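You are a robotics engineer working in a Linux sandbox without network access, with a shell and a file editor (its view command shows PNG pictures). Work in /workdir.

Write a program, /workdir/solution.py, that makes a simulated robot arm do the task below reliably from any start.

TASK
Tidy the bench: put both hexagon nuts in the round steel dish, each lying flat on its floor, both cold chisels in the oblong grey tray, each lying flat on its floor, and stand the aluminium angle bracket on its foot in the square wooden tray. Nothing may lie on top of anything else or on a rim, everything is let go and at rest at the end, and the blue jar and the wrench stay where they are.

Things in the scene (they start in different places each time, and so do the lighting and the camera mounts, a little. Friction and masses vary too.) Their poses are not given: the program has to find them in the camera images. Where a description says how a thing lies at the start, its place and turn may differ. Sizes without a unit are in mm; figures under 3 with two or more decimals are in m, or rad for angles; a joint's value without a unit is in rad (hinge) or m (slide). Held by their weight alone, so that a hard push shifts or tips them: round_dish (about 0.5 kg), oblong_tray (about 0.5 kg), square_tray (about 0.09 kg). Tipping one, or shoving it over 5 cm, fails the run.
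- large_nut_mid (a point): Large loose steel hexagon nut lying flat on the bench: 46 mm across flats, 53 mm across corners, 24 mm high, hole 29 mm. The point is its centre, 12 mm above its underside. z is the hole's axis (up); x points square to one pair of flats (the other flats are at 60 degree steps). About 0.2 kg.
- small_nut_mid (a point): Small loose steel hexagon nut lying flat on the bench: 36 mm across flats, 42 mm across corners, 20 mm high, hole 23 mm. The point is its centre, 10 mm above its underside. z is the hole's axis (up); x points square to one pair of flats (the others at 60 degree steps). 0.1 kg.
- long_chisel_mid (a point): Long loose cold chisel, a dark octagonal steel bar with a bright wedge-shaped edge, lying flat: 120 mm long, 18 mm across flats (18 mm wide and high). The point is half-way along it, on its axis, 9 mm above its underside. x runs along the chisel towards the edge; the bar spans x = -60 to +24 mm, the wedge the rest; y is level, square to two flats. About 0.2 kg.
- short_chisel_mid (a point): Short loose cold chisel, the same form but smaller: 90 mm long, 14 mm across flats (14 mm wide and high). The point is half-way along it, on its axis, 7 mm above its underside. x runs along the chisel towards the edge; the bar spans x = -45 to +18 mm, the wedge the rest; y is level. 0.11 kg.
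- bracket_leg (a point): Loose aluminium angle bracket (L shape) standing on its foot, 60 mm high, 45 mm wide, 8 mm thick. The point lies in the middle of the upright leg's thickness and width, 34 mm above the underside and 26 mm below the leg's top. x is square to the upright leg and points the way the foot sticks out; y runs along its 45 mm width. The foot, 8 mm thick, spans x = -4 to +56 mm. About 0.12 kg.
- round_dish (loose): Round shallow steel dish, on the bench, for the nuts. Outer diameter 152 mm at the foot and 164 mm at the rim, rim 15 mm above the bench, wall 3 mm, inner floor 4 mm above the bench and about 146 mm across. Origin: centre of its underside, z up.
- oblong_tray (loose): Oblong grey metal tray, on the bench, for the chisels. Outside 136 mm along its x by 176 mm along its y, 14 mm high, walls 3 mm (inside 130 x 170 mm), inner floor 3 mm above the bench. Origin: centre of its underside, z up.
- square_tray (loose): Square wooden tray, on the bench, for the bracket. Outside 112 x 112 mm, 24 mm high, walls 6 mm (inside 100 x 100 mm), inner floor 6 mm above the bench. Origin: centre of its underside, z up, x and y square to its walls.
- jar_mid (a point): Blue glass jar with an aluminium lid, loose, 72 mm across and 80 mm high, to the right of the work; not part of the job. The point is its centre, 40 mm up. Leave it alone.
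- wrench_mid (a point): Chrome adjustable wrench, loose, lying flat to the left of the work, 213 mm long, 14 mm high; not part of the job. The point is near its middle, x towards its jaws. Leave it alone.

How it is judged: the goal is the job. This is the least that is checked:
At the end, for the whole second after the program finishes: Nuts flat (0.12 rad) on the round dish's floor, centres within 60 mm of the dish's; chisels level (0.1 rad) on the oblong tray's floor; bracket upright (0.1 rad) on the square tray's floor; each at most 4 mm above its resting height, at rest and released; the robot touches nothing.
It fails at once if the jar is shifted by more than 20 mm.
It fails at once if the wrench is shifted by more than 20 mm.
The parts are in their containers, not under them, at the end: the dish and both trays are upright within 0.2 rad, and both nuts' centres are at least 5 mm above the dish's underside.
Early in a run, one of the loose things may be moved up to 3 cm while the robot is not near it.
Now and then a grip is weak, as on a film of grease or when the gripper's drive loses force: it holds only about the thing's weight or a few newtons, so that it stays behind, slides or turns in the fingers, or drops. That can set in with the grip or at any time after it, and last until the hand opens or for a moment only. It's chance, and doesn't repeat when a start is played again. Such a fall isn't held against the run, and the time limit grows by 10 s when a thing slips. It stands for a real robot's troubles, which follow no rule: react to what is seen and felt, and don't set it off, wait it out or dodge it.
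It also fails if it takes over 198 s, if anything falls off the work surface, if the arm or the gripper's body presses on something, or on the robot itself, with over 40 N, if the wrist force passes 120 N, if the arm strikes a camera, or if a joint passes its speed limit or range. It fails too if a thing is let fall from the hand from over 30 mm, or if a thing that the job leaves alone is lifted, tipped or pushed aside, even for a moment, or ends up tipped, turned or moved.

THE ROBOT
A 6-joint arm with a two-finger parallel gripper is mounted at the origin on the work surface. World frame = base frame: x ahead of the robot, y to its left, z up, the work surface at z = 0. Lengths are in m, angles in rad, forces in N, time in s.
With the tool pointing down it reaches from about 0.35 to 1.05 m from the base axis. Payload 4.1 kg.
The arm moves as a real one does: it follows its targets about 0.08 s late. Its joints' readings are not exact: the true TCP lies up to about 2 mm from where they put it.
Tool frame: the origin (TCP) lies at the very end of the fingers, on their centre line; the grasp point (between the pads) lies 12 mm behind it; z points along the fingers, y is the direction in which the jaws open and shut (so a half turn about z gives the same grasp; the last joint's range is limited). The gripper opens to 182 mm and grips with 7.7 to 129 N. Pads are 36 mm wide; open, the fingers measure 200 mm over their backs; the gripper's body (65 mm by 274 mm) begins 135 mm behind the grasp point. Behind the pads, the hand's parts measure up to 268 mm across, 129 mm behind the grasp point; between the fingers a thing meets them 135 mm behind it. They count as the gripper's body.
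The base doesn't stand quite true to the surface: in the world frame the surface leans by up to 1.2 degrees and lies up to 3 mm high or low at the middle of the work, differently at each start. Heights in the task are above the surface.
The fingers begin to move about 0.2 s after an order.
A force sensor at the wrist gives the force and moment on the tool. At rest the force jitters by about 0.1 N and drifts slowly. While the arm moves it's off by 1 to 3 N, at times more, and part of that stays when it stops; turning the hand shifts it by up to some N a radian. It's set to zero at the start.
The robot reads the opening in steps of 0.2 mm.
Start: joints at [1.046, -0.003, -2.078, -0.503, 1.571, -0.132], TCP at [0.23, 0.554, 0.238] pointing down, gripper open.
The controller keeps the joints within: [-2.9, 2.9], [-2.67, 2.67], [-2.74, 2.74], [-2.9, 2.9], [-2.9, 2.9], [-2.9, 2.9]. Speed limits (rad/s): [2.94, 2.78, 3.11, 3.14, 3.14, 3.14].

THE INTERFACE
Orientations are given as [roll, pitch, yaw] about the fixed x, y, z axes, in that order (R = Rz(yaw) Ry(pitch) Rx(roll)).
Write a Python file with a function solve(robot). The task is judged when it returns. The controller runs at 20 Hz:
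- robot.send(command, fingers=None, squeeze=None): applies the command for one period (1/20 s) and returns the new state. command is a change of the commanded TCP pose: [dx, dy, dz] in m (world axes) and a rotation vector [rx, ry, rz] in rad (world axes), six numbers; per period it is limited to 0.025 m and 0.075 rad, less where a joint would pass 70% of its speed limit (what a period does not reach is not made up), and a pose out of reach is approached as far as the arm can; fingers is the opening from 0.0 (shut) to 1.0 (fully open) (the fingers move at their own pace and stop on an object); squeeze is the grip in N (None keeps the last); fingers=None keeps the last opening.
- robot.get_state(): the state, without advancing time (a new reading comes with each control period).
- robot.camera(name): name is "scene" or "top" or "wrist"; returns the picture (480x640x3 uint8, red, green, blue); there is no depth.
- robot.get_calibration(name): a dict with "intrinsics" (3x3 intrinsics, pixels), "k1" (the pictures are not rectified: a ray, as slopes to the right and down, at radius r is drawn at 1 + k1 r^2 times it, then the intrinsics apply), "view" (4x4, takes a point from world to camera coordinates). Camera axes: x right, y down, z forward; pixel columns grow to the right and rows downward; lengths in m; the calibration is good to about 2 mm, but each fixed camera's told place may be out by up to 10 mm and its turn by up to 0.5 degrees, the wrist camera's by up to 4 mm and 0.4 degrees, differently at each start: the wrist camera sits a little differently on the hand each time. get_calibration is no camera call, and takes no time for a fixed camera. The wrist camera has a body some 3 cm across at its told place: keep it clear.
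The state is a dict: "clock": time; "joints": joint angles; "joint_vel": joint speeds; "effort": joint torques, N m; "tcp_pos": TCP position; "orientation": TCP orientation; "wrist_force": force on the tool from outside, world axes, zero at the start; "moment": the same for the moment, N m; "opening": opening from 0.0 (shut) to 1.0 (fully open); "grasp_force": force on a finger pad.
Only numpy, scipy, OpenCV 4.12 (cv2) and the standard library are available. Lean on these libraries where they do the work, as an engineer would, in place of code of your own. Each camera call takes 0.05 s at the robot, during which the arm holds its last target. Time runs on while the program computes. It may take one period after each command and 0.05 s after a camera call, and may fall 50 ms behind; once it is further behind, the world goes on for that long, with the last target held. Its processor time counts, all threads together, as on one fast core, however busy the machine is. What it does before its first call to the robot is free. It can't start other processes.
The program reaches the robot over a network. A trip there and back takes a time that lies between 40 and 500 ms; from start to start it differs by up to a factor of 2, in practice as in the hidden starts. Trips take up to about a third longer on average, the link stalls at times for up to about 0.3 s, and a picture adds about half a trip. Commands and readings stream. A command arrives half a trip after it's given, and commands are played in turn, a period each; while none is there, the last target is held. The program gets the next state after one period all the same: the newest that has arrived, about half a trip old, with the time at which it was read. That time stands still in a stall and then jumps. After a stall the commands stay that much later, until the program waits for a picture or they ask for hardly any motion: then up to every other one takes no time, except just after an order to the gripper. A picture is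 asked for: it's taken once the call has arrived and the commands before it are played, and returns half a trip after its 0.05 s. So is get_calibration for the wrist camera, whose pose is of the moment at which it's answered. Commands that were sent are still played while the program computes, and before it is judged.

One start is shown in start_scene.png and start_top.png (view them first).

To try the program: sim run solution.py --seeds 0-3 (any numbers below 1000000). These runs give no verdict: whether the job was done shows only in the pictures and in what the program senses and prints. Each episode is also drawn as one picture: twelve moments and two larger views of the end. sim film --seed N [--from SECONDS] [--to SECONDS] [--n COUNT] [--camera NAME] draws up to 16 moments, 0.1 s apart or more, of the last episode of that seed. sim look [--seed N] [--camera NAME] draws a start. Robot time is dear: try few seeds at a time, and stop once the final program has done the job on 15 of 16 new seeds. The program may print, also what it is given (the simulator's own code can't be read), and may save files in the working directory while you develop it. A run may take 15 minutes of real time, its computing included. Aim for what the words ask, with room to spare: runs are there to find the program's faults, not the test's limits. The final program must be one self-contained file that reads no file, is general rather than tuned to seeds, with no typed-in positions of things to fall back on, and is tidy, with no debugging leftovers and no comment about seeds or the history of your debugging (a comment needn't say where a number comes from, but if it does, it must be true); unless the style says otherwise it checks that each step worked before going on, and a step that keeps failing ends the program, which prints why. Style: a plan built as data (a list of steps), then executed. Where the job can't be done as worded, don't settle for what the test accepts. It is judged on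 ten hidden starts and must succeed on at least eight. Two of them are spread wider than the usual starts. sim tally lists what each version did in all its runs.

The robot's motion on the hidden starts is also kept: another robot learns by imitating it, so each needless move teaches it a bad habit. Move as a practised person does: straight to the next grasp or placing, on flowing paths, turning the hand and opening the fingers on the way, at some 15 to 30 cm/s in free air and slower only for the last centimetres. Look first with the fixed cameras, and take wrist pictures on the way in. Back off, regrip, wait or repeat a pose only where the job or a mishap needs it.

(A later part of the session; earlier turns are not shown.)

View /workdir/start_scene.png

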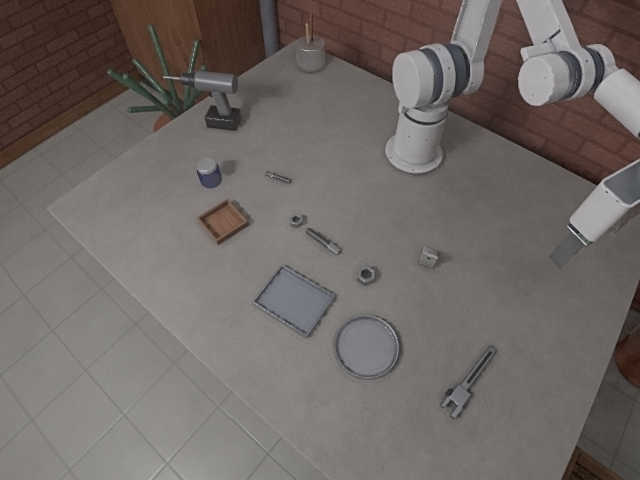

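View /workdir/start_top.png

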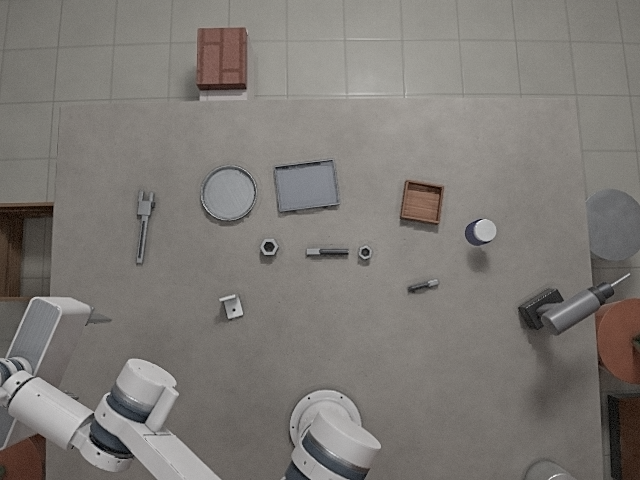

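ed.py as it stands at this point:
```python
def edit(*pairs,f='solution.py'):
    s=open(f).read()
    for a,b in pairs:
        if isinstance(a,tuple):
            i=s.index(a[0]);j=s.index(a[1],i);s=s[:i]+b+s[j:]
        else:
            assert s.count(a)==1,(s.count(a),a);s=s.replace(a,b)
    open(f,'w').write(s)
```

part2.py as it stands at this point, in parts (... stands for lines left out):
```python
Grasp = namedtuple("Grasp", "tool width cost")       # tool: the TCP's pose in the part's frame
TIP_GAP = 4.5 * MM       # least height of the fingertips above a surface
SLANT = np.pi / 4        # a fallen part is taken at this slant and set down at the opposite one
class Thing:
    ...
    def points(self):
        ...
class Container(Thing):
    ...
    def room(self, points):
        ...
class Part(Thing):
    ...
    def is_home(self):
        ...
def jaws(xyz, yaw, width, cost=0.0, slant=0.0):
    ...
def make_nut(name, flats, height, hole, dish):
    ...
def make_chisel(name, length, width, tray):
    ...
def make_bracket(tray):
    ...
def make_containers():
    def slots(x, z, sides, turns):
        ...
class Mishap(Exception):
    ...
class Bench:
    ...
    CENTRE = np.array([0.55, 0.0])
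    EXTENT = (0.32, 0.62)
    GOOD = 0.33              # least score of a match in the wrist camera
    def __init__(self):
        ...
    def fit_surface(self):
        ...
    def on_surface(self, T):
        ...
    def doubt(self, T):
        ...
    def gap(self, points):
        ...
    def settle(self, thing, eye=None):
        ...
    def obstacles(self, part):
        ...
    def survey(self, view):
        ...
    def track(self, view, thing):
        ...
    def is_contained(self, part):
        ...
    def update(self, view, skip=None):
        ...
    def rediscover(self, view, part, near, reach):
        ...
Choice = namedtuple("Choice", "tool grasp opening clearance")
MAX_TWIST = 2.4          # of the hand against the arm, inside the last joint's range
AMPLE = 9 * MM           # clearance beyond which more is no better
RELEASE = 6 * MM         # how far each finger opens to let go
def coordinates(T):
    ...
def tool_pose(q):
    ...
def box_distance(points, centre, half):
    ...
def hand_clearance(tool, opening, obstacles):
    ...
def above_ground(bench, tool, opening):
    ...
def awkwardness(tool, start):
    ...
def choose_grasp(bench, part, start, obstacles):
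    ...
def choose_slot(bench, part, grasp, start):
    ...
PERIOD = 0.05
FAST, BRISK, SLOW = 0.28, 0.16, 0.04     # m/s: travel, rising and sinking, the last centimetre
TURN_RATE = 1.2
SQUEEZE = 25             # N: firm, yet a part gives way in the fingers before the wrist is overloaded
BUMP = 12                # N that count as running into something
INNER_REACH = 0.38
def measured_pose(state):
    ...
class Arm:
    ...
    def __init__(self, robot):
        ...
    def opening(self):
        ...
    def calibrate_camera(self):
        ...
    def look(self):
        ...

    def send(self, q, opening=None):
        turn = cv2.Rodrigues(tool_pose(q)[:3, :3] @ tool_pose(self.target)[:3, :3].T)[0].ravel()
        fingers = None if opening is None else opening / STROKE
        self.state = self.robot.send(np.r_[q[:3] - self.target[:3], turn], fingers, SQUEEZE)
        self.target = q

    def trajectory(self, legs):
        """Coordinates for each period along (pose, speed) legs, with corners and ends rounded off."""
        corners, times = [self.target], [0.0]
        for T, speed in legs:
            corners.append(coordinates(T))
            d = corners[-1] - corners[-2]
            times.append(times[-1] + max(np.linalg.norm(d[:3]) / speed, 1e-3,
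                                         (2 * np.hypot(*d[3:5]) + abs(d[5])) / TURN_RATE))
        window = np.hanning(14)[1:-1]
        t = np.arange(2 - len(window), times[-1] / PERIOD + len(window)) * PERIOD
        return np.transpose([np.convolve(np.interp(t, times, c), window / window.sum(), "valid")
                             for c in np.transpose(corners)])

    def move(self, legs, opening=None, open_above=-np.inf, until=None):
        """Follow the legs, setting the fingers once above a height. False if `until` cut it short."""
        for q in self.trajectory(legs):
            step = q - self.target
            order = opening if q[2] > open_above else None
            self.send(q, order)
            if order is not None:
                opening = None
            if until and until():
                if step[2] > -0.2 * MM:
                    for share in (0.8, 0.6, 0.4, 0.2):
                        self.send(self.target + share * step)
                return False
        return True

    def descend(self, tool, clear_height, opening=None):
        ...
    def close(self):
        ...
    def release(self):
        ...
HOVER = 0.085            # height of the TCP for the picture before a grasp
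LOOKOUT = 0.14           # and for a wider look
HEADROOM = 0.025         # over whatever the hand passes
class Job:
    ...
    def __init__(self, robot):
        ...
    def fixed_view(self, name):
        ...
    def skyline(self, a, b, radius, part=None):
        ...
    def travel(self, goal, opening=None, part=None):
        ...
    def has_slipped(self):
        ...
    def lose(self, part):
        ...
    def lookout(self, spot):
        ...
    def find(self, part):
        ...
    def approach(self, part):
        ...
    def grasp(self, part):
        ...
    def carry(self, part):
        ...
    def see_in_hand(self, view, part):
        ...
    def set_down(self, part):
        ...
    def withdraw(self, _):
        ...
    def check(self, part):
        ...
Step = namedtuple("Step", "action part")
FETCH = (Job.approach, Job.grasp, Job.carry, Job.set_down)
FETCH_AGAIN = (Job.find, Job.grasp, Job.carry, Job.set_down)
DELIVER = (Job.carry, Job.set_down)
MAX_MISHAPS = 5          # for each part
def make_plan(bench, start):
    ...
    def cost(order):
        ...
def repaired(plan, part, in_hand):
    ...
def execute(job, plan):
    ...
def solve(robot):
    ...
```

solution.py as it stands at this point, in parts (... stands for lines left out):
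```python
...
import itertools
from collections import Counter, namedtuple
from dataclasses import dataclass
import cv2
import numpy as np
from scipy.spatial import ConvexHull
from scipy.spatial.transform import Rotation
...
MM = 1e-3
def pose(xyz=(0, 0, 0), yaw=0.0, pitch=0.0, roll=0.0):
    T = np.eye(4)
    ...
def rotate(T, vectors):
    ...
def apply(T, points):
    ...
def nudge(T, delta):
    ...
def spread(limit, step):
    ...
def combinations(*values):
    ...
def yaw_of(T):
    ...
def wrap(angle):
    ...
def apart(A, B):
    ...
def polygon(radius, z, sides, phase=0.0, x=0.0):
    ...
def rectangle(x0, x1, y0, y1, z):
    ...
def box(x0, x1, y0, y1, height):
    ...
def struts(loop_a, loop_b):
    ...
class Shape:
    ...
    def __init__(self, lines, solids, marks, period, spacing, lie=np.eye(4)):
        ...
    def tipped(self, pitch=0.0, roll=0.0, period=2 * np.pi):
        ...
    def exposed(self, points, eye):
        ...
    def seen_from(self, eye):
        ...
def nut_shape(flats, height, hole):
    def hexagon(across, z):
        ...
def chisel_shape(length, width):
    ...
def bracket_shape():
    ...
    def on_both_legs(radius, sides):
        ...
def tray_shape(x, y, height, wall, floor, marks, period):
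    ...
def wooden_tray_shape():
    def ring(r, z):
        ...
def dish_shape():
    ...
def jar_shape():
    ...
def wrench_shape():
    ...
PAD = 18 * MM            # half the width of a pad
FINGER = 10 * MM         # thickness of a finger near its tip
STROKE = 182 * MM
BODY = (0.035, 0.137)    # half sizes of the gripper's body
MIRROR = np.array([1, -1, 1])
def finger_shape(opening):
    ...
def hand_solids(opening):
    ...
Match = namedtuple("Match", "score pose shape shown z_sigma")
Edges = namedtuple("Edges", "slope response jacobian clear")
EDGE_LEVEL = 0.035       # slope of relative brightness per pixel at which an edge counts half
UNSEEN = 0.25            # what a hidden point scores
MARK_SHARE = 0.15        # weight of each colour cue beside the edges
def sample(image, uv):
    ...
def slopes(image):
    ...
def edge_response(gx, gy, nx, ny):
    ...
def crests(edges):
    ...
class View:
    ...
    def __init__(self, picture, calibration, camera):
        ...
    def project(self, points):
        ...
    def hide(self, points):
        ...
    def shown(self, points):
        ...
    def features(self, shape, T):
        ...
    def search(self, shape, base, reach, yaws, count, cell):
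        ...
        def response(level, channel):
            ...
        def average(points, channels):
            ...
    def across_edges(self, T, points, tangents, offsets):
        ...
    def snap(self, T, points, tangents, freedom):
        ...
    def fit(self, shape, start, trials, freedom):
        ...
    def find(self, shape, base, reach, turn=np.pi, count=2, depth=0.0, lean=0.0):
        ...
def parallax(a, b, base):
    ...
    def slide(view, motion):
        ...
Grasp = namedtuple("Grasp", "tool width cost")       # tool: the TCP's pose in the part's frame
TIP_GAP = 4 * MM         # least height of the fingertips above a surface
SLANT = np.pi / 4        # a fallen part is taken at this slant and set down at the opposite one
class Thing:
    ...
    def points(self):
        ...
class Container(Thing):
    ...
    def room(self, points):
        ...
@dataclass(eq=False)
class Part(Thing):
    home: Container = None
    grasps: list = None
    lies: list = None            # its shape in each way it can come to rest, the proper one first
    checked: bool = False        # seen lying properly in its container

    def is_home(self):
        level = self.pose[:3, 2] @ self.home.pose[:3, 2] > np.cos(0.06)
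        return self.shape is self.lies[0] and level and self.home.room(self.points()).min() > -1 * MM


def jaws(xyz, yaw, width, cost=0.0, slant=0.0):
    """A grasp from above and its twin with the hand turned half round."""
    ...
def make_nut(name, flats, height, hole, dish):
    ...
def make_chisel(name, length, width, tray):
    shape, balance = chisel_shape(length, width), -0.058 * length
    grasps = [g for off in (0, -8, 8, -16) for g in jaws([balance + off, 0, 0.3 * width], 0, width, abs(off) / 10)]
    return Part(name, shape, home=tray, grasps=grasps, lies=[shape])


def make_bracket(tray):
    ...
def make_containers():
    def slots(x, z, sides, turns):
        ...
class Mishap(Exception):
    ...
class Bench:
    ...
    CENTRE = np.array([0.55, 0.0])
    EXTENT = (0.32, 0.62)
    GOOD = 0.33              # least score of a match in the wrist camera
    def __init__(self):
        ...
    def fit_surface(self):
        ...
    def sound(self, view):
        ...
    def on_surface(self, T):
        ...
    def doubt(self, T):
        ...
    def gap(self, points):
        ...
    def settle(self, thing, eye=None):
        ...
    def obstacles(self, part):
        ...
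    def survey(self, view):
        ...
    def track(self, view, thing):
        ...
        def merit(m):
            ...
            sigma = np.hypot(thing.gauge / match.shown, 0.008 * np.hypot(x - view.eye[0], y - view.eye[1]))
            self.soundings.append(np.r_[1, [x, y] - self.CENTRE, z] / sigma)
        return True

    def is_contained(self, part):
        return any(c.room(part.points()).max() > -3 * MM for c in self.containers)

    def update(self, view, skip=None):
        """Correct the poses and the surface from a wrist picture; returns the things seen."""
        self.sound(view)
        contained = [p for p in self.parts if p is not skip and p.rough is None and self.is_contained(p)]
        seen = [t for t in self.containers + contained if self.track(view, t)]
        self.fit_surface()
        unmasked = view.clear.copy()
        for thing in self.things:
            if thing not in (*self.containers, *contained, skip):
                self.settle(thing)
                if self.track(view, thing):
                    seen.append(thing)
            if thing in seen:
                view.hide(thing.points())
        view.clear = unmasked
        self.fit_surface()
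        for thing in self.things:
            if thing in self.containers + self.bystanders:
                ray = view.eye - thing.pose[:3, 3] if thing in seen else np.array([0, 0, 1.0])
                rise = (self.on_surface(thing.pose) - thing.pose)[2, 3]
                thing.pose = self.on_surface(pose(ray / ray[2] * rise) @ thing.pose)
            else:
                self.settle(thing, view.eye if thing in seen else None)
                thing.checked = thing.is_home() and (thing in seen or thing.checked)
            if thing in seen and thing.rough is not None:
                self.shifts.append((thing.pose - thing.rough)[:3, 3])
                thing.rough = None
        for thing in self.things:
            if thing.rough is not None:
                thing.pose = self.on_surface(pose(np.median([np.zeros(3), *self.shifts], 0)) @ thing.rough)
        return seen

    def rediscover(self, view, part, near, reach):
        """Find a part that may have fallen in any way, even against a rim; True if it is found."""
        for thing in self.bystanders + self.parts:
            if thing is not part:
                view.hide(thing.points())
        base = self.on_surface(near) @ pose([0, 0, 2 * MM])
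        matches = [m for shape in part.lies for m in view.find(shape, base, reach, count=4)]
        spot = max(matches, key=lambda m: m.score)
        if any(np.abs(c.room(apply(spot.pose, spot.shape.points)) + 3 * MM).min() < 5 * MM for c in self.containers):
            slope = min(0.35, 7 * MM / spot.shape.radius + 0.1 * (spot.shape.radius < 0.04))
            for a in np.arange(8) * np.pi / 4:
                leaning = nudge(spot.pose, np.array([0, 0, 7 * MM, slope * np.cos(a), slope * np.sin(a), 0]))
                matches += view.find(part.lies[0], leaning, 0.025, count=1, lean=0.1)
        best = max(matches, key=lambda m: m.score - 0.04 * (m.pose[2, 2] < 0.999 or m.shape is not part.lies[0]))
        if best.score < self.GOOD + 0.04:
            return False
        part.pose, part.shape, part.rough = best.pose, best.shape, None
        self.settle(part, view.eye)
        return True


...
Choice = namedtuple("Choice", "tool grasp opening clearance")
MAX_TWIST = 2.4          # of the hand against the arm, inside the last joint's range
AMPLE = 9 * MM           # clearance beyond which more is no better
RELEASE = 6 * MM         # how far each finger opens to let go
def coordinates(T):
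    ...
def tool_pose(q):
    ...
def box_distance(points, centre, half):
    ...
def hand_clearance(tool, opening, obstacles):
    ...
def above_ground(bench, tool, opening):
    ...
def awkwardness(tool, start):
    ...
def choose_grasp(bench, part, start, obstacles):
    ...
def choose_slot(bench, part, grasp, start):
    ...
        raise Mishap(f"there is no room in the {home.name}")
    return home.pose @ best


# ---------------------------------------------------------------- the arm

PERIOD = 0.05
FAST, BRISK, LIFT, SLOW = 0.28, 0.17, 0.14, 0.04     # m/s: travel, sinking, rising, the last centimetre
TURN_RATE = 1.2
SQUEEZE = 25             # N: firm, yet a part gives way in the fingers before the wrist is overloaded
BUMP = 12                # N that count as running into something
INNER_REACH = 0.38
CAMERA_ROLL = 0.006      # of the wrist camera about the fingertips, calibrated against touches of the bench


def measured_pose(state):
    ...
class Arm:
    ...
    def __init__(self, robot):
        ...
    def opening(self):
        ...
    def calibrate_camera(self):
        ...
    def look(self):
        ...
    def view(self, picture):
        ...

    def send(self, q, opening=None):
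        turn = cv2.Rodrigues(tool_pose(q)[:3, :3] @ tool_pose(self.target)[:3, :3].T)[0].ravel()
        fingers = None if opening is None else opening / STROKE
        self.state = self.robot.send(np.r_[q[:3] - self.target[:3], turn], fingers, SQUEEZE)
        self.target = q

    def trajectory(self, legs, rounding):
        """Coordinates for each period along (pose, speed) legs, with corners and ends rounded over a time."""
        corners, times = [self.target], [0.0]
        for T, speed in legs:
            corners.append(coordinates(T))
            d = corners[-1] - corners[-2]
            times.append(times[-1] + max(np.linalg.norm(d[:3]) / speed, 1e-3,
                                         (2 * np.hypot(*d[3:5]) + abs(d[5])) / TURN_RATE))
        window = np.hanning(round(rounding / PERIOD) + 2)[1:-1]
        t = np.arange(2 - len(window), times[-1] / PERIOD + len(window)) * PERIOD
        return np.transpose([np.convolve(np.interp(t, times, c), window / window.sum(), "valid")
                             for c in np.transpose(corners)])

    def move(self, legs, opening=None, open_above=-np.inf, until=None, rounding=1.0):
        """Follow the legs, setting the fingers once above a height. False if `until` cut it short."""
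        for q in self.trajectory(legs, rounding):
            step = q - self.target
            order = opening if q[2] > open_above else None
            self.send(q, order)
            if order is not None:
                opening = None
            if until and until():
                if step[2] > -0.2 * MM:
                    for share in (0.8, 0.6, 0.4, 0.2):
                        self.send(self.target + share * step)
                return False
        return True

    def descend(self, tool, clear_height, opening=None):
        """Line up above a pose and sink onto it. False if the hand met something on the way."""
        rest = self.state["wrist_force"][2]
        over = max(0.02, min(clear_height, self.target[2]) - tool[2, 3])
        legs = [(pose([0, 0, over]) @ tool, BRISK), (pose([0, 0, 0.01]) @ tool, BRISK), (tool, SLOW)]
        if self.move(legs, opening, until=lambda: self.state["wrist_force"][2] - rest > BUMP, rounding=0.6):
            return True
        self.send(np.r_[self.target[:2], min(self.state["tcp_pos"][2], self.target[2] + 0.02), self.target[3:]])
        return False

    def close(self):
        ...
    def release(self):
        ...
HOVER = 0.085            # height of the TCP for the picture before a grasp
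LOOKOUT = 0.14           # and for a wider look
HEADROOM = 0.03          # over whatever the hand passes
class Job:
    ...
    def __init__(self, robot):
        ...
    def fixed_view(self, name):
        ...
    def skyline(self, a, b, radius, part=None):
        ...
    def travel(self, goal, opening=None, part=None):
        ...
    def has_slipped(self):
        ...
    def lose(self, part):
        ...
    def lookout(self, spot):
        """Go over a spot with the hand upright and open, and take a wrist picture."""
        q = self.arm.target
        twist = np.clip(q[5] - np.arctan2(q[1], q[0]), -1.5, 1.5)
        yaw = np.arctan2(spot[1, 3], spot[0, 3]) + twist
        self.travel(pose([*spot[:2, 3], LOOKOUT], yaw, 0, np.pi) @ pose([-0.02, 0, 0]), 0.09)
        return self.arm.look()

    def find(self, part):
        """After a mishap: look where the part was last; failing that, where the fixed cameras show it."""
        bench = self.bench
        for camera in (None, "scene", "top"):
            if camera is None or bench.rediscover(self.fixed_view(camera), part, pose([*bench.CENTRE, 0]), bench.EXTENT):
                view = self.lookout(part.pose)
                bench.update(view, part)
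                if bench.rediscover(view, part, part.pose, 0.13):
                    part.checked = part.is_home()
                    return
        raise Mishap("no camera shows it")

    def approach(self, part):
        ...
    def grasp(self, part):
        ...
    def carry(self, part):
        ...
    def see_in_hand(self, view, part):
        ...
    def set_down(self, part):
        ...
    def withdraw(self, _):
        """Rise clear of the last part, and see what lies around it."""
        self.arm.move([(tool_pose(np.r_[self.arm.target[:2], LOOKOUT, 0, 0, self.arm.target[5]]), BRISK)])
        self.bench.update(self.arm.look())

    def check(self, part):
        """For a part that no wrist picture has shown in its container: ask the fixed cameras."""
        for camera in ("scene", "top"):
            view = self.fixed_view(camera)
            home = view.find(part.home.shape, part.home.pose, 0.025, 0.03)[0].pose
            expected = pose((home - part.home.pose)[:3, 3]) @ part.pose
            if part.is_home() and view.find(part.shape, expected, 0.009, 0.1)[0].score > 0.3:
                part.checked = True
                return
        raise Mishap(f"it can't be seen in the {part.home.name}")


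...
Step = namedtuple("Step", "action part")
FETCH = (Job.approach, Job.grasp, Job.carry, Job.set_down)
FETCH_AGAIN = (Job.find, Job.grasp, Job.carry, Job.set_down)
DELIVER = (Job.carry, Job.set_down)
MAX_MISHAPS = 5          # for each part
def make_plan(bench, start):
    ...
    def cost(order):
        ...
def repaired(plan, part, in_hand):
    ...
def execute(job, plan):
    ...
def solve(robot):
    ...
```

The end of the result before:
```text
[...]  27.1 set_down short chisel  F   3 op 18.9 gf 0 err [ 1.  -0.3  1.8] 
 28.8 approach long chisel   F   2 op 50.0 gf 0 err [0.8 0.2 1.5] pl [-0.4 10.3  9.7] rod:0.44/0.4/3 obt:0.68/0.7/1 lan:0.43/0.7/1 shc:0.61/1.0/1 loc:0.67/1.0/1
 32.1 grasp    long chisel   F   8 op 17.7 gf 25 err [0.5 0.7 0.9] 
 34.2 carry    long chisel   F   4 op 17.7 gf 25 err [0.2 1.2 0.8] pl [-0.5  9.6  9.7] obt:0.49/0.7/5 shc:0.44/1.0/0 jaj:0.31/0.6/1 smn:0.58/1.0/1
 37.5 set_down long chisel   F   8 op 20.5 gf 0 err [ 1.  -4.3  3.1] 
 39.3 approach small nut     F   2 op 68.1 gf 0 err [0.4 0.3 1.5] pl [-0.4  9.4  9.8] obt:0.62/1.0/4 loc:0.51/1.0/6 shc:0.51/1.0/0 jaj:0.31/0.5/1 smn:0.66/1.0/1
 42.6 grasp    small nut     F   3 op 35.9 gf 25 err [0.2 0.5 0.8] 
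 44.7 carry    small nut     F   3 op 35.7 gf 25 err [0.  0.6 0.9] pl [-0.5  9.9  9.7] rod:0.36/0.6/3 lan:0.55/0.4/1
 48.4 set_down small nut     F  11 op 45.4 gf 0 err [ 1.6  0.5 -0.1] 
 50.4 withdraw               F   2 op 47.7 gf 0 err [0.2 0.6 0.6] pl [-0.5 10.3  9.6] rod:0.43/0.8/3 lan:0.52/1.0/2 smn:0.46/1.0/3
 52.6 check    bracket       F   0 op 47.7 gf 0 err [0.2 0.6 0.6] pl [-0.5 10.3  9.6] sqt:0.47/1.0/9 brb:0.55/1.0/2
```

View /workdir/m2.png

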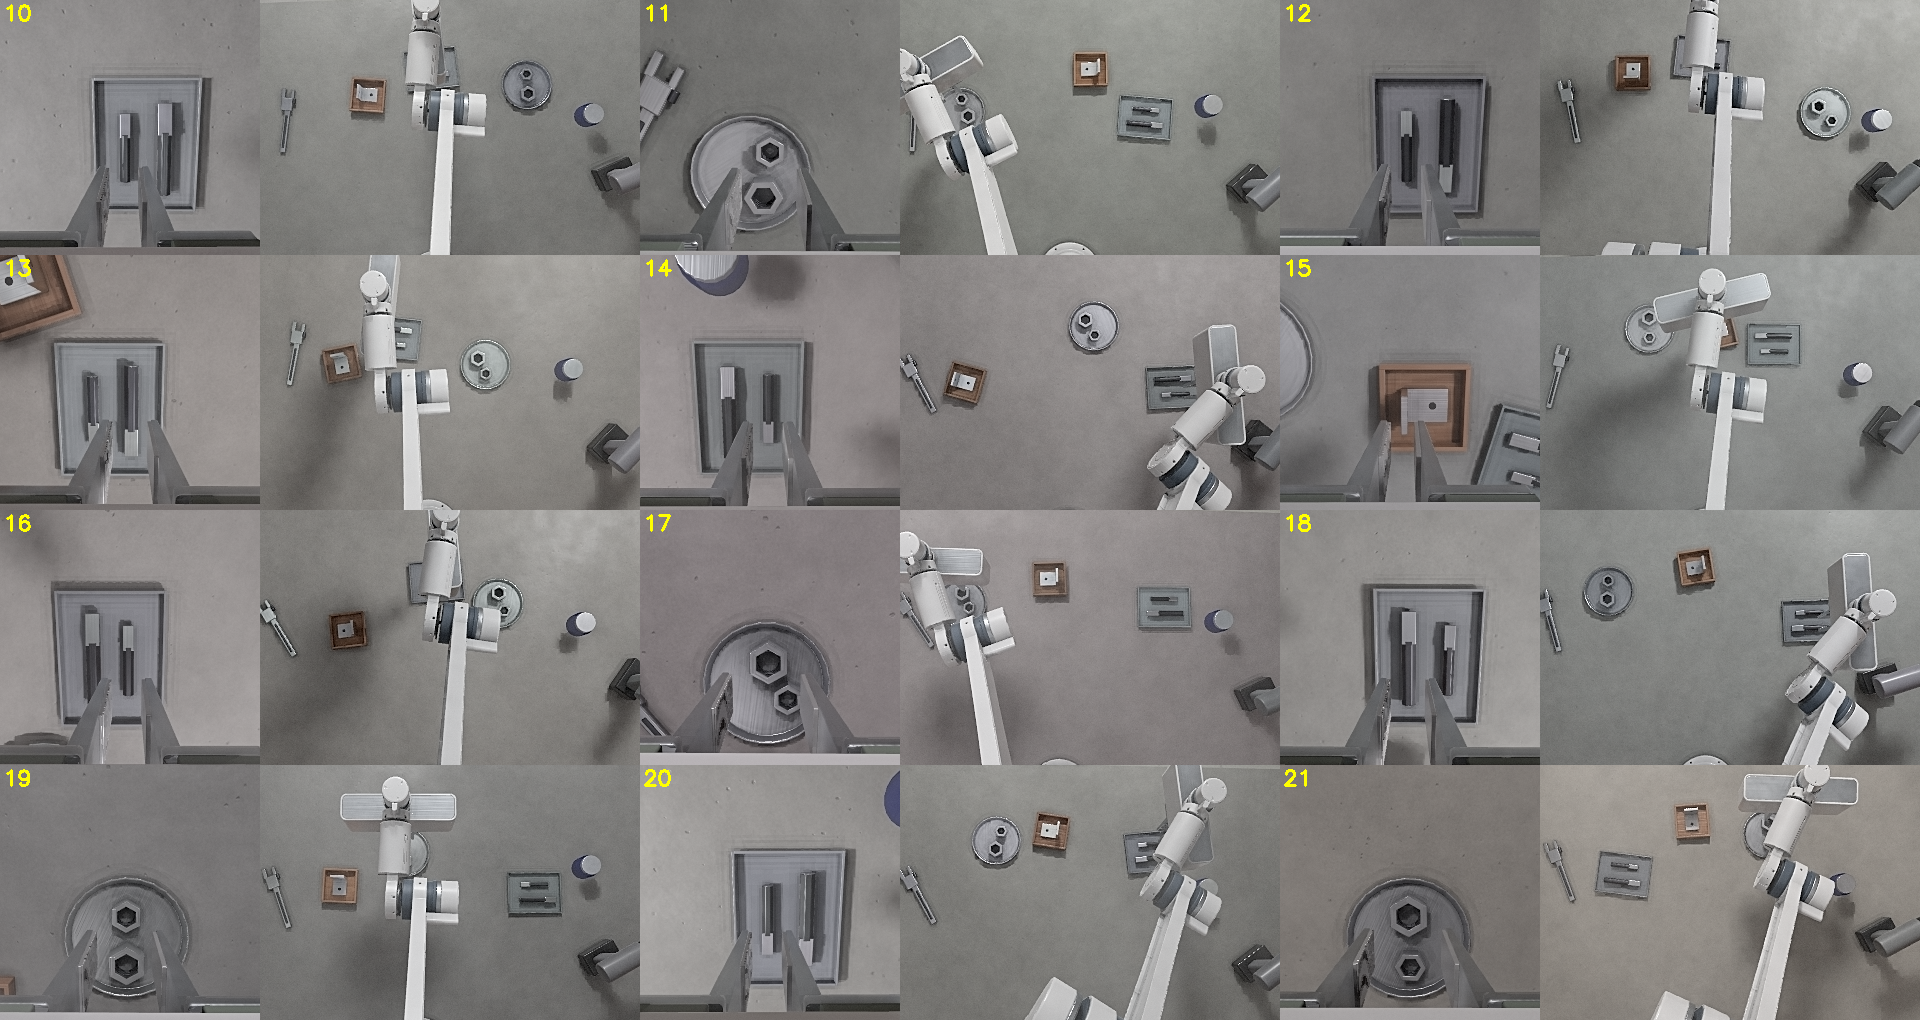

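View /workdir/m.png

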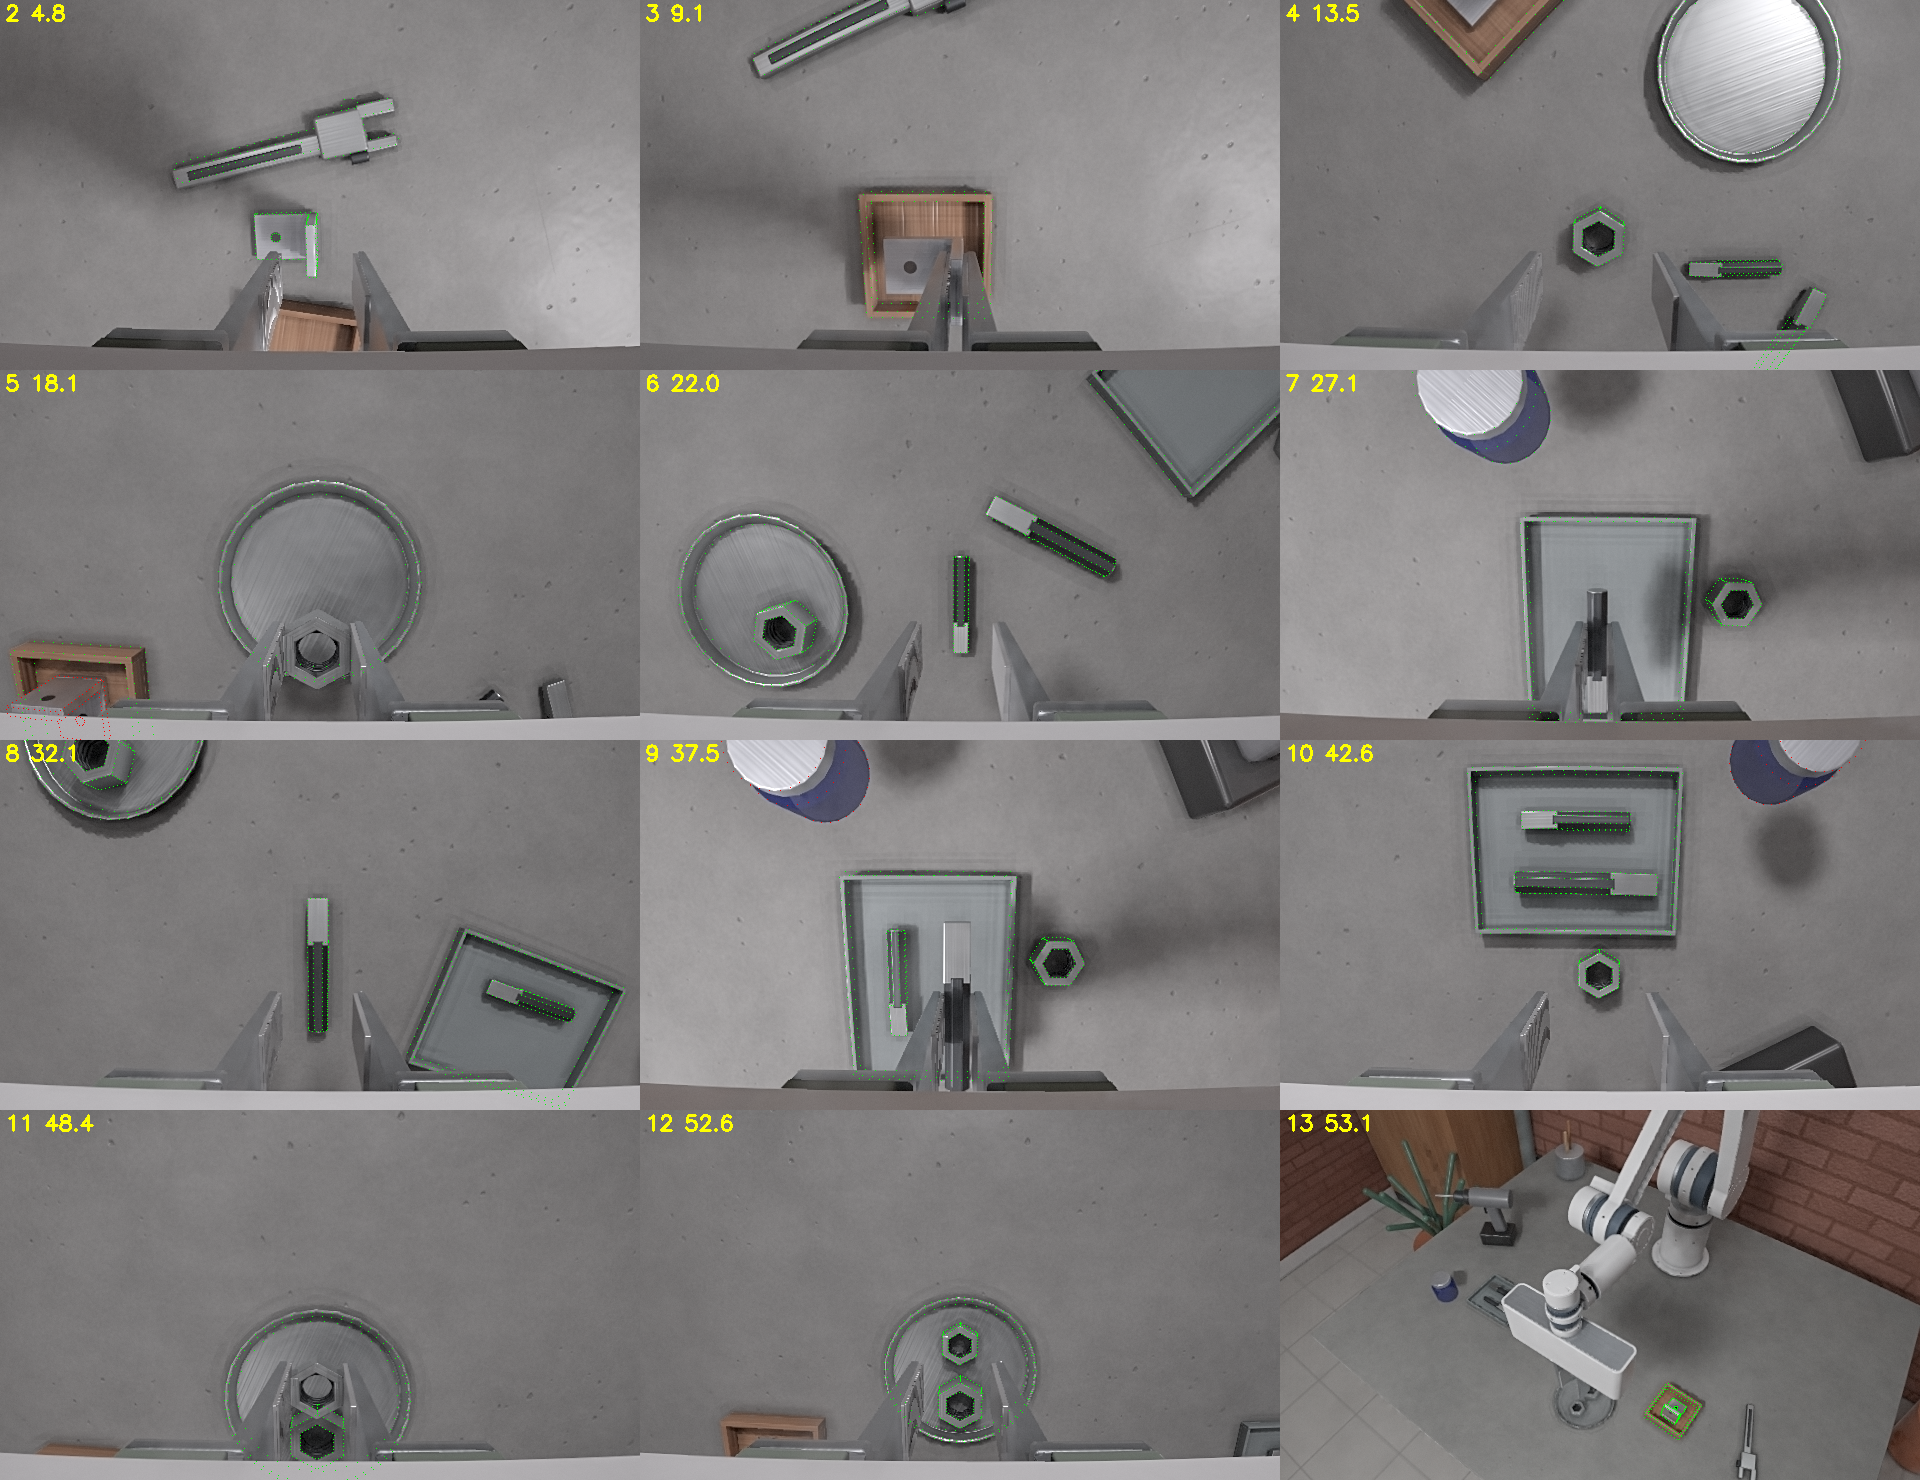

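```bash
cd /workdir; python3 - <<'E'
from ed import edit
edit((("    def trajectory(self","    def move("),'''    def trajectory(self, legs):
        """Coordinates for each period along (pose, pace) legs, which ease into one another."""
        q, clock, ramps = self.target, 0.0, []
        for T, pace in legs:
            d = coordinates(T) - q
            duration = max(np.linalg.norm(d[:3]) / pace.speed, (2 * np.hypot(*d[3:5]) + abs(d[5])) / TURN_RATE)
            ramps.append((d, clock, duration + 1e-3, pace.easing))
            q, clock = q + d, clock + duration
        t = np.arange(min(start - easing / 2 for _, start, _, easing in ramps) + PERIOD,
                      max(start + duration + easing / 2 for _, start, duration, easing in ramps) + PERIOD / 2, PERIOD)
        window, delays = np.hanning(21), np.linspace(-0.5, 0.5, 21)
        path = self.target + sum(
            np.outer(((t[:, None] - start - easing * delays) / duration).clip(0, 1) @ window / window.sum(), d)
            for d, start, duration, easing in ramps)
        return [*path[:-1], q]

'''),
("until=None, rounding=1.0):","until=None):"),("self.trajectory(legs, rounding):","self.trajectory(legs):"),(", rounding=0.6):","):"),
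(("FAST, BRISK, LIFT","TURN_RATE ="),'''Pace = namedtuple("Pace", "speed easing")        # m/s, and the time over which it sets in and dies away
FAST = Pace(0.28, 1.0)   # eased gently, so that the arm is still for the picture at the end
LIFT = Pace(0.16, 0.45)
SINK = Pace(0.17, 0.6)
SLOW = Pace(0.04, 0.4)   # the last centimetre
'''),
("@ tool, BRISK), (pose([0, 0, 0.01]) @ tool, BRISK)","@ tool, SINK), (pose([0, 0, 0.01]) @ tool, SINK)"),
('''        self.arm.move([(tool_pose(np.r_[self.arm.target[:2], LOOKOUT, 0, 0, self.arm.target[5]]), BRISK)])
        self.bench.update(self.arm.look())
''','''        q = self.arm.target
        if q[2] < HOVER:
            self.arm.move([(tool_pose(np.r_[q[:2], LOOKOUT, q[3:]]), LIFT)])
            self.bench.update(self.arm.look())
'''),
(("\n    def is_home(self)","\n\ndef jaws"),""),
('''    def update(self, view''','''    def overlap(self, part, shape, T):
        """How far other things would reach into the part's outline at a pose; negative for a gap."""
        sides = ConvexHull(apply(T, shape.points)[:, :2]).equations
        return -(self.obstacles(part)[:, :2] @ sides[:, :2].T + sides[:, 2]).max(1).min()

    def is_home(self, part):
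        """Whether the part lies the right way up on its container's floor, and on nothing else."""
        return (part.shape is part.lies[0] and part.pose[:3, 2] @ part.home.pose[:3, 2] > np.cos(0.06)
                and part.home.room(part.points()).min() > -2 * MM
                and self.overlap(part, part.shape, part.pose) < 3 * MM)

    def update(self, view'''),
("thing.checked = thing.is_home() and (thing in seen or thing.checked)","thing.checked = (thing in seen or thing.checked) and self.is_home(thing)"),
("part.checked = part.is_home()","part.checked = bench.is_home(part)"),
("if part.is_home() and view","if self.bench.is_home(part) and view"),
("        if any(np.abs(c.room(apply(spot.pose, spot.shape.points)) + 3 * MM).min() < 5 * MM for c in self.containers):","        if self.overlap(part, spot.shape, spot.pose) > -2 * MM:"),
("even against a rim;","even against something;"),
('''abs(off) / 10)]
''','''abs(off) / 10)]
    grasps += [g for off in (0, -12, 12) for g in jaws([0, off, 0.3 * width], np.pi / 2, length, 4)]     # end to end
'''),
('''        bench = self.bench
        for camera''','''        bench = self.bench
        for other in bench.parts:
            other.checked = other.checked and apart(other.pose, part.pose) > 0.12
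        for camera'''),
)
E
cat > stage.py <<'E'

VERBOSE=1
_carry=Job.carry;_grasp=Job.grasp;_cg=choose_grasp;staged=set()
def choose_grasp(bench,part,start,obs):
    mode=MODES.get(part.name)
    if part.name in staged or mode is None or mode[0] not in('tip','long'): return _cg(bench,part,start,obs)
    all_=part.grasps
    part.grasps=[g for g in all_ if (g.cost==4 if mode[0]=='long' else (part.lies[mode[1]].lie@g.tool)[2,2]<-.6)]
    try: return _cg(bench,part,start,obs)
    finally: part.grasps=all_
def carry(job,part):
    mode=MODES.get(part.name)
    if part.name in staged or mode is None or mode[0]=='long': return _carry(job,part)
    staged.add(part.name);b=job.bench
    if mode[0]=='rim':
        P=choose_slot(b,part,job.hold,job.arm.target)@pose(yaw=mode[4]);P[:3,3]=apply(part.home.pose,np.array([mode[1:4]])*MM)[0];T=P@job.hold.tool
    else:
        P=part.pose;T=above_ground(b,pose([0,0,.002])@P@part.lies[mode[1]].lie@job.hold.tool,.05)
    job.travel(pose([0,0,.04])@T,part=part);job.arm.descend(T,T[2,3]+.03)
    job.arm.send(job.arm.target,job.hold.width+.045)
    for i in range(20): job.arm.send(job.arm.target)
    job.lose(part)
FETCH=(FETCH[0],FETCH[1],carry,FETCH[3])
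E
mk(){ cat solution.py hook.py stage.py > $1; echo "MODES=$2" >> $1; }
mk stage_a.py "{'large nut':('rim',-70,0,17,0),'small nut':('rim',0,88,17,0),'bracket':('rim',-40,0,26,0),'long chisel':('rim',-25,45,16,0),'short chisel':('rim',-20,10,23,.5)}"
mk stage_b.py "{'large nut':('tip',1),'small nut':('tip',1),'bracket':('tip',1),'long chisel':('long',)}"
sim run stage_a.py --seeds 10 | cut -c1-300;  sim run stage_b.py --seeds 15 | cut -c1-300
```

```text
seed 10: ran (78.39 s, 8.18 s of it while the program computed)
  peaks (forces smoothed over 0.04 s; joint_speed as a share of its limit): {'wrist_N': 10.93, 'joint_speed': 0.38}
  printed:
    carry failed for the bracket: it slipped out of the fingers
    grasp failed for the bracket: the fingers closed to 11.1 mm, not 8 mm
    grasp failed for the bracket: the fingers closed to 11.0 mm, not 8 mm
    grasp failed for the bracket: the fingers closed to 11.1 mm, not 8 mm
    carry failed for the large nut: it slipped out of the fingers
    carry failed for the small nut: it slipped out of the fingers
    find failed for the small nut: no camera shows it
    find failed for the small nut: no camera shows it
    find failed for the small nut: no camera shows it
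    grasp failed for the small nut: the fingers closed to 0.5 mm, not 42 mm
    Stopped: the small nut keeps failing.
    key 1281386
      2.0 approach bracket       F   2 op 50.0 gf 0 err [0.1 1.1 0.9] pl [  0.3 -10.6   6. ] sqt:0.58/0.7/10 wrw:0.38/0.5/11 lan:0.57/1.0/6 brb:0.46/1.0/7 shc:0.57/0.8/7
      5.2 grasp    bracket       F   2 op 8.0 gf 25 err [ 0.7 -0.5  0.5] 
     10.9 find     bracket       F   2 op 90.0 gf 0 err [0.3 0.7 0.7] pl [ -0.4 -11.1   8.2] obt:0.65/1.0/6 sqt:0.53/1.0/17 wrw:0.35/0.7/7 shc:0.57/0.8/1 brb:0.43/1.0/8 brb:0.29/1.0/55 brb:0.23/1.0/62 brb:0.33/1.0/8 brb:0.29/1.0/2 brb:0.37/1.0/3 brb:0.48/1.0/1 brb:0.39/1.0/1 brb:0.31/1.0/3 brb:0.35/
     12.5 grasp    bracket       F   5 op 14.0 gf 0 err [ 0.8 -0.2  1.2] 
     16.2 find     bracket       F   2 op 90.0 gf 0 err [-0.2  0.2  0.1] pl [ 0.  -9.9  7.7] obt:0.64/0.7/3 sqt:0.57/1.0/2 wrw:0.34/0.5/29 lan:0.42/0.4/3 shc:0.57/1.0/3 brb:0.40/1.0/8 brb:0.25/1.0/58 brb:0.24/1.0/160 brb:0.33/1.0/8 brb:0.33/1.0/2 brb:0.36/1.0/3 brb:0.46/1.0/1 brb:0.38/1.0/1 brb:0.32
     18.3 grasp    bracket       F  11 op 17.3 gf 0 err [0.9 0.6 1.2] 
     22.0 find     bracket       F   2 op 90.0 gf 0 err [-0.7  0.1 -0.3] pl [-0.  -9.   7.4] obt:0.64/0.7/3 sqt:0.61/1.0/3 wrw:0.34/0.5/27 shc:0.58/1.0/2 brb:0.43/1.0/8 brb:0.21/1.0/149 brb:0.21/1.0/156 brb:0.33/1.0/8 brb:0.33/1.0/2 brb:0.35/1.0/4 brb:0.48/1.0/1 brb:0.42/1.0/1 brb:0.35/1.0/0 brb:0.3
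     24.1 grasp    bracket       F   5 op 15.0 gf 0 err [0.6 0.7 1.2] 
     27.7 find     bracket       F   2 op 90.0 gf 0 err [0.4 0.3 0.6] pl [-0.  -9.6  7.3] obt:0.64/0.7/0 sqt:0.60/1.0/6 wrw:0.35/0.5/28 shc:0.57/1.0/0 brb:0.44/1.0/8 brb:0.23/1.0/150 brb:0.23/1.0/150 brb:0.32/1.0/8 brb:0.34/1.0/2 brb:0.37/1.0/4 brb:0.47/1.0/1 brb:0.39/1.0/3 brb:0.31/1.0/0 brb:0.35/1
     29.8 approach large nut     F   2 op 78.0 gf 0 err [0.4 0.3 0.9] pl [ 0.  -9.9  8.2] sqt:0.54/0.7/1 brb:0.39/1.0/0 wrw:0.34/1.0/22 lan:0.54/1.0/1 shc:0.37/1.0/1
     32.6 grasp    large nut     F   7 op 45.8 gf 25 err [0.2 0.6 0.7] 
     40.0 find     large nut     F   2 op 90.0 gf 0 err [-0.5  0.5 -0. ] pl [  0.1 -11.3   8. ] rod:0.55/1.0/7 obt:0.60/0.6/1 jaj:0.34/1.0/10 smn:0.61/0.7/5 loc:0.33/0.5/7 lan:0.66/1.0/31 lan:0.19/1.0/48
     41.8 approach small nut     F   2 op 68.1 gf 0 err [ 0.4 -0.9  1.4] pl [  0.2 -11.6   8. ] rod:0.47/0.6/2 obt:0.56/0.7/2 lan:0.57/1.0/2 smn:0.64/1.0/0 loc:0.44/1.0/2
     44.0 grasp    small nut     F   1 op 35.7 gf 25 err [-0.4  2.9  0.2] 
     49.6 find     small nut     F   3 op 90.0 gf 0 err [0.3 0.4 0.9] pl [  0.1 -12.3   8.6] rod:0.53/1.0/2 obt:0.59/0.9/2 lan:0.51/1.0/2 jaj:0.35/0.7/0 smn:0.27/1.0/14 smn:0.25/1.0/44 smn:0.44/1.0/220 smn:0.49/1.0/366 rod:0.58/0.9/1 lan:0.59/1.0/0 jaj:0.38/1.0/2 loc:0.40/0.5/2 smn:0.31/0.6/49 smn:0
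     57.0 find     small nut     F   1 op 90.0 gf 0 err [0.2 0.6 0.6] pl [  0.2 -12.4   8.6] rod:0.54/1.0/0 obt:0.61/0.9/0 lan:0.51/1.0/0 jaj:0.36/0.6/0 loc:0.27/1.0/2 smn:0.29/1.0/3 smn:0.26/1.0/44 smn:0.44/1.0/220 smn:0.43/1.0/527 rod:0.53/1.0/0 obt:0.61/0.9/0 lan:0.51/1.0/0 jaj:0.33/0.5/0 loc:0.2
     60.9 find     small nut     F   1 op 90.0 gf 0 err [0.4 1.3 0.6] pl [  0.1 -12.3   8.5] rod:0.54/1.0/0 obt:0.61/0.9/0 lan:0.50/1.0/0 jaj:0.34/0.5/0 loc:0.30/1.0/1 smn:0.31/1.0/5 smn:0.20/1.0/82 smn:0.44/1.0/220 smn:0.47/1.0/620 rod:0.54/1.0/1 obt:0.60/0.9/1 lan:0.50/1.0/0 jaj:0.34/0.5/1 loc:0.3
     65.4 find     small nut     F   4 op 90.0 gf 0 err [-0.   0.5  0.8] pl [  0.2 -12.6   8.5] rod:0.54/1.0/0 obt:0.60/0.9/0 lan:0.49/1.0/0 jaj:0.36/0.5/0 loc:0.33/1.0/1 smn:0.32/1.0/5 smn:0.22/1.0/84 smn:0.44/1.0/220 smn:0.48/1.0/620 jaj:0.35/1.0/6 smn:0.18/1.0/133 smn:0.39/1.0/25
     71.5 grasp    small nut     F   3 op 9.2 gf 0 err [ 0.1 -0.1  0.8] 
seed 10 drawn, picture: /workdir/pics/film_56_10.png
1 run
seed 15: ran (42.17 s, 3.91 s of it while the program computed)
  peaks (forces smoothed over 0.04 s; joint_speed as a share of its limit): {'wrist_N': 9.23, 'joint_speed': 0.55}
  printed:
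    grasp failed for the small nut: the fingers closed to 38.4 mm, not 42 mm
    carry failed for the large nut: it slipped out of the fingers
    find failed for the large nut: no camera shows it
    find failed for the large nut: no camera shows it
    find failed for the large nut: no camera shows it
    find failed for the large nut: no camera shows it
    Stopped: the large nut keeps failing.
    key 1283812
      2.1 approach small nut     F   2 op 73.6 gf 0 err [-0.2  0.8  1.9] pl [-1.8  6.6 17. ] rod:0.42/1.0/4 sqt:0.36/0.5/5 wrw:0.43/1.0/7 lan:0.62/1.0/2 smn:0.54/0.9/29 shc:0.52/0.6/3
      5.7 grasp    small nut     F   7 op 42.4 gf 0 err [0.4 0.4 1.3] 
      8.5 find     small nut     F   2 op 90.0 gf 0 err [ 1.8  3.  -0.8] pl [-1.6  4.  14.7] wrw:0.41/0.5/7 lan:0.60/1.0/1 smn:0.60/1.0/2 smn:0.22/1.0/2
     11.3 grasp    small nut     F   3 op 39.6 gf 25 err [ 2.1  3.2 -0.1] 
     14.3 carry    small nut     F   3 op 39.6 gf 25 err [ 1.7  3.4 -0.5] pl [-1.6  4.  14.7] rod:0.53/0.7/3 sqt:0.46/0.6/5
     17.1 set_down small nut     F   1 op 46.0 gf 0 err [ 2.3  3.1 -0.1] 
     18.7 approach large nut     F   3 op 85.1 gf 0 err [ 2.7  2.9 -0.4] pl [-1.9  3.8 14.9] rod:0.55/1.0/1 sqt:0.49/1.0/2 smn:0.53/1.0/4 wrw:0.34/0.6/12 lan:0.55/1.0/2 shc:0.61/1.0/2
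     20.9 grasp    large nut     F   2 op 51.6 gf 25 err [2.3 3.3 0.3] 
     28.5 find     large nut     F   2 op 90.0 gf 0 err [ 2.2  3.3 -0.4] pl [-2.3  4.4 16.1] rod:0.49/0.4/2 smn:0.48/0.8/2 wrw:0.40/1.0/9 shc:0.60/1.0/2 lan:0.12/1.0/24 lan:0.27/1.0/15 lan:0.19/1.0/654 lan:0.16/1.0/252 lan:0.17/1.0/441 lan:0.29/1.0/425
     31.2 find     large nut     F   1 op 90.0 gf 0 err [ 0.9  3.4 -0.6] pl [-2.6  4.1 16.8] rod:0.47/0.4/2 smn:0.47/0.8/1 wrw:0.38/1.0/10 shc:0.61/1.0/1 lan:0.07/1.0/30 lan:0.23/1.0/15 lan:0.20/1.0/656 lan:0.16/1.0/252 lan:0.17/1.0/444 lan:0.27/1.0/407
     34.0 find     large nut     F   1 op 90.0 gf 0 err [ 2.5  3.7 -0. ] pl [-2.8  3.8 16.9] rod:0.48/0.4/3 smn:0.46/0.7/1 wrw:0.40/1.0/7 shc:0.63/1.0/1 lan:0.10/1.0/24 lan:0.27/1.0/16 lan:0.19/1.0/655 lan:0.15/1.0/252 lan:0.14/1.0/444 lan:0.27/1.0/399
     36.8 find     large nut     F   1 op 90.0 gf 0 err [ 2.4  3.2 -0. ] pl [-3.   3.6 17.3] rod:0.46/0.4/2 smn:0.45/0.7/1 wrw:0.43/1.0/7 shc:0.62/1.0/0 lan:0.08/1.0/25 lan:0.27/1.0/15 lan:0.19/1.0/656 lan:0.14/1.0/252 lan:0.15/1.0/445 lan:0.27/1.0/398
seed 15 drawn, picture: /workdir/pics/film_57_15.png
1 run
```

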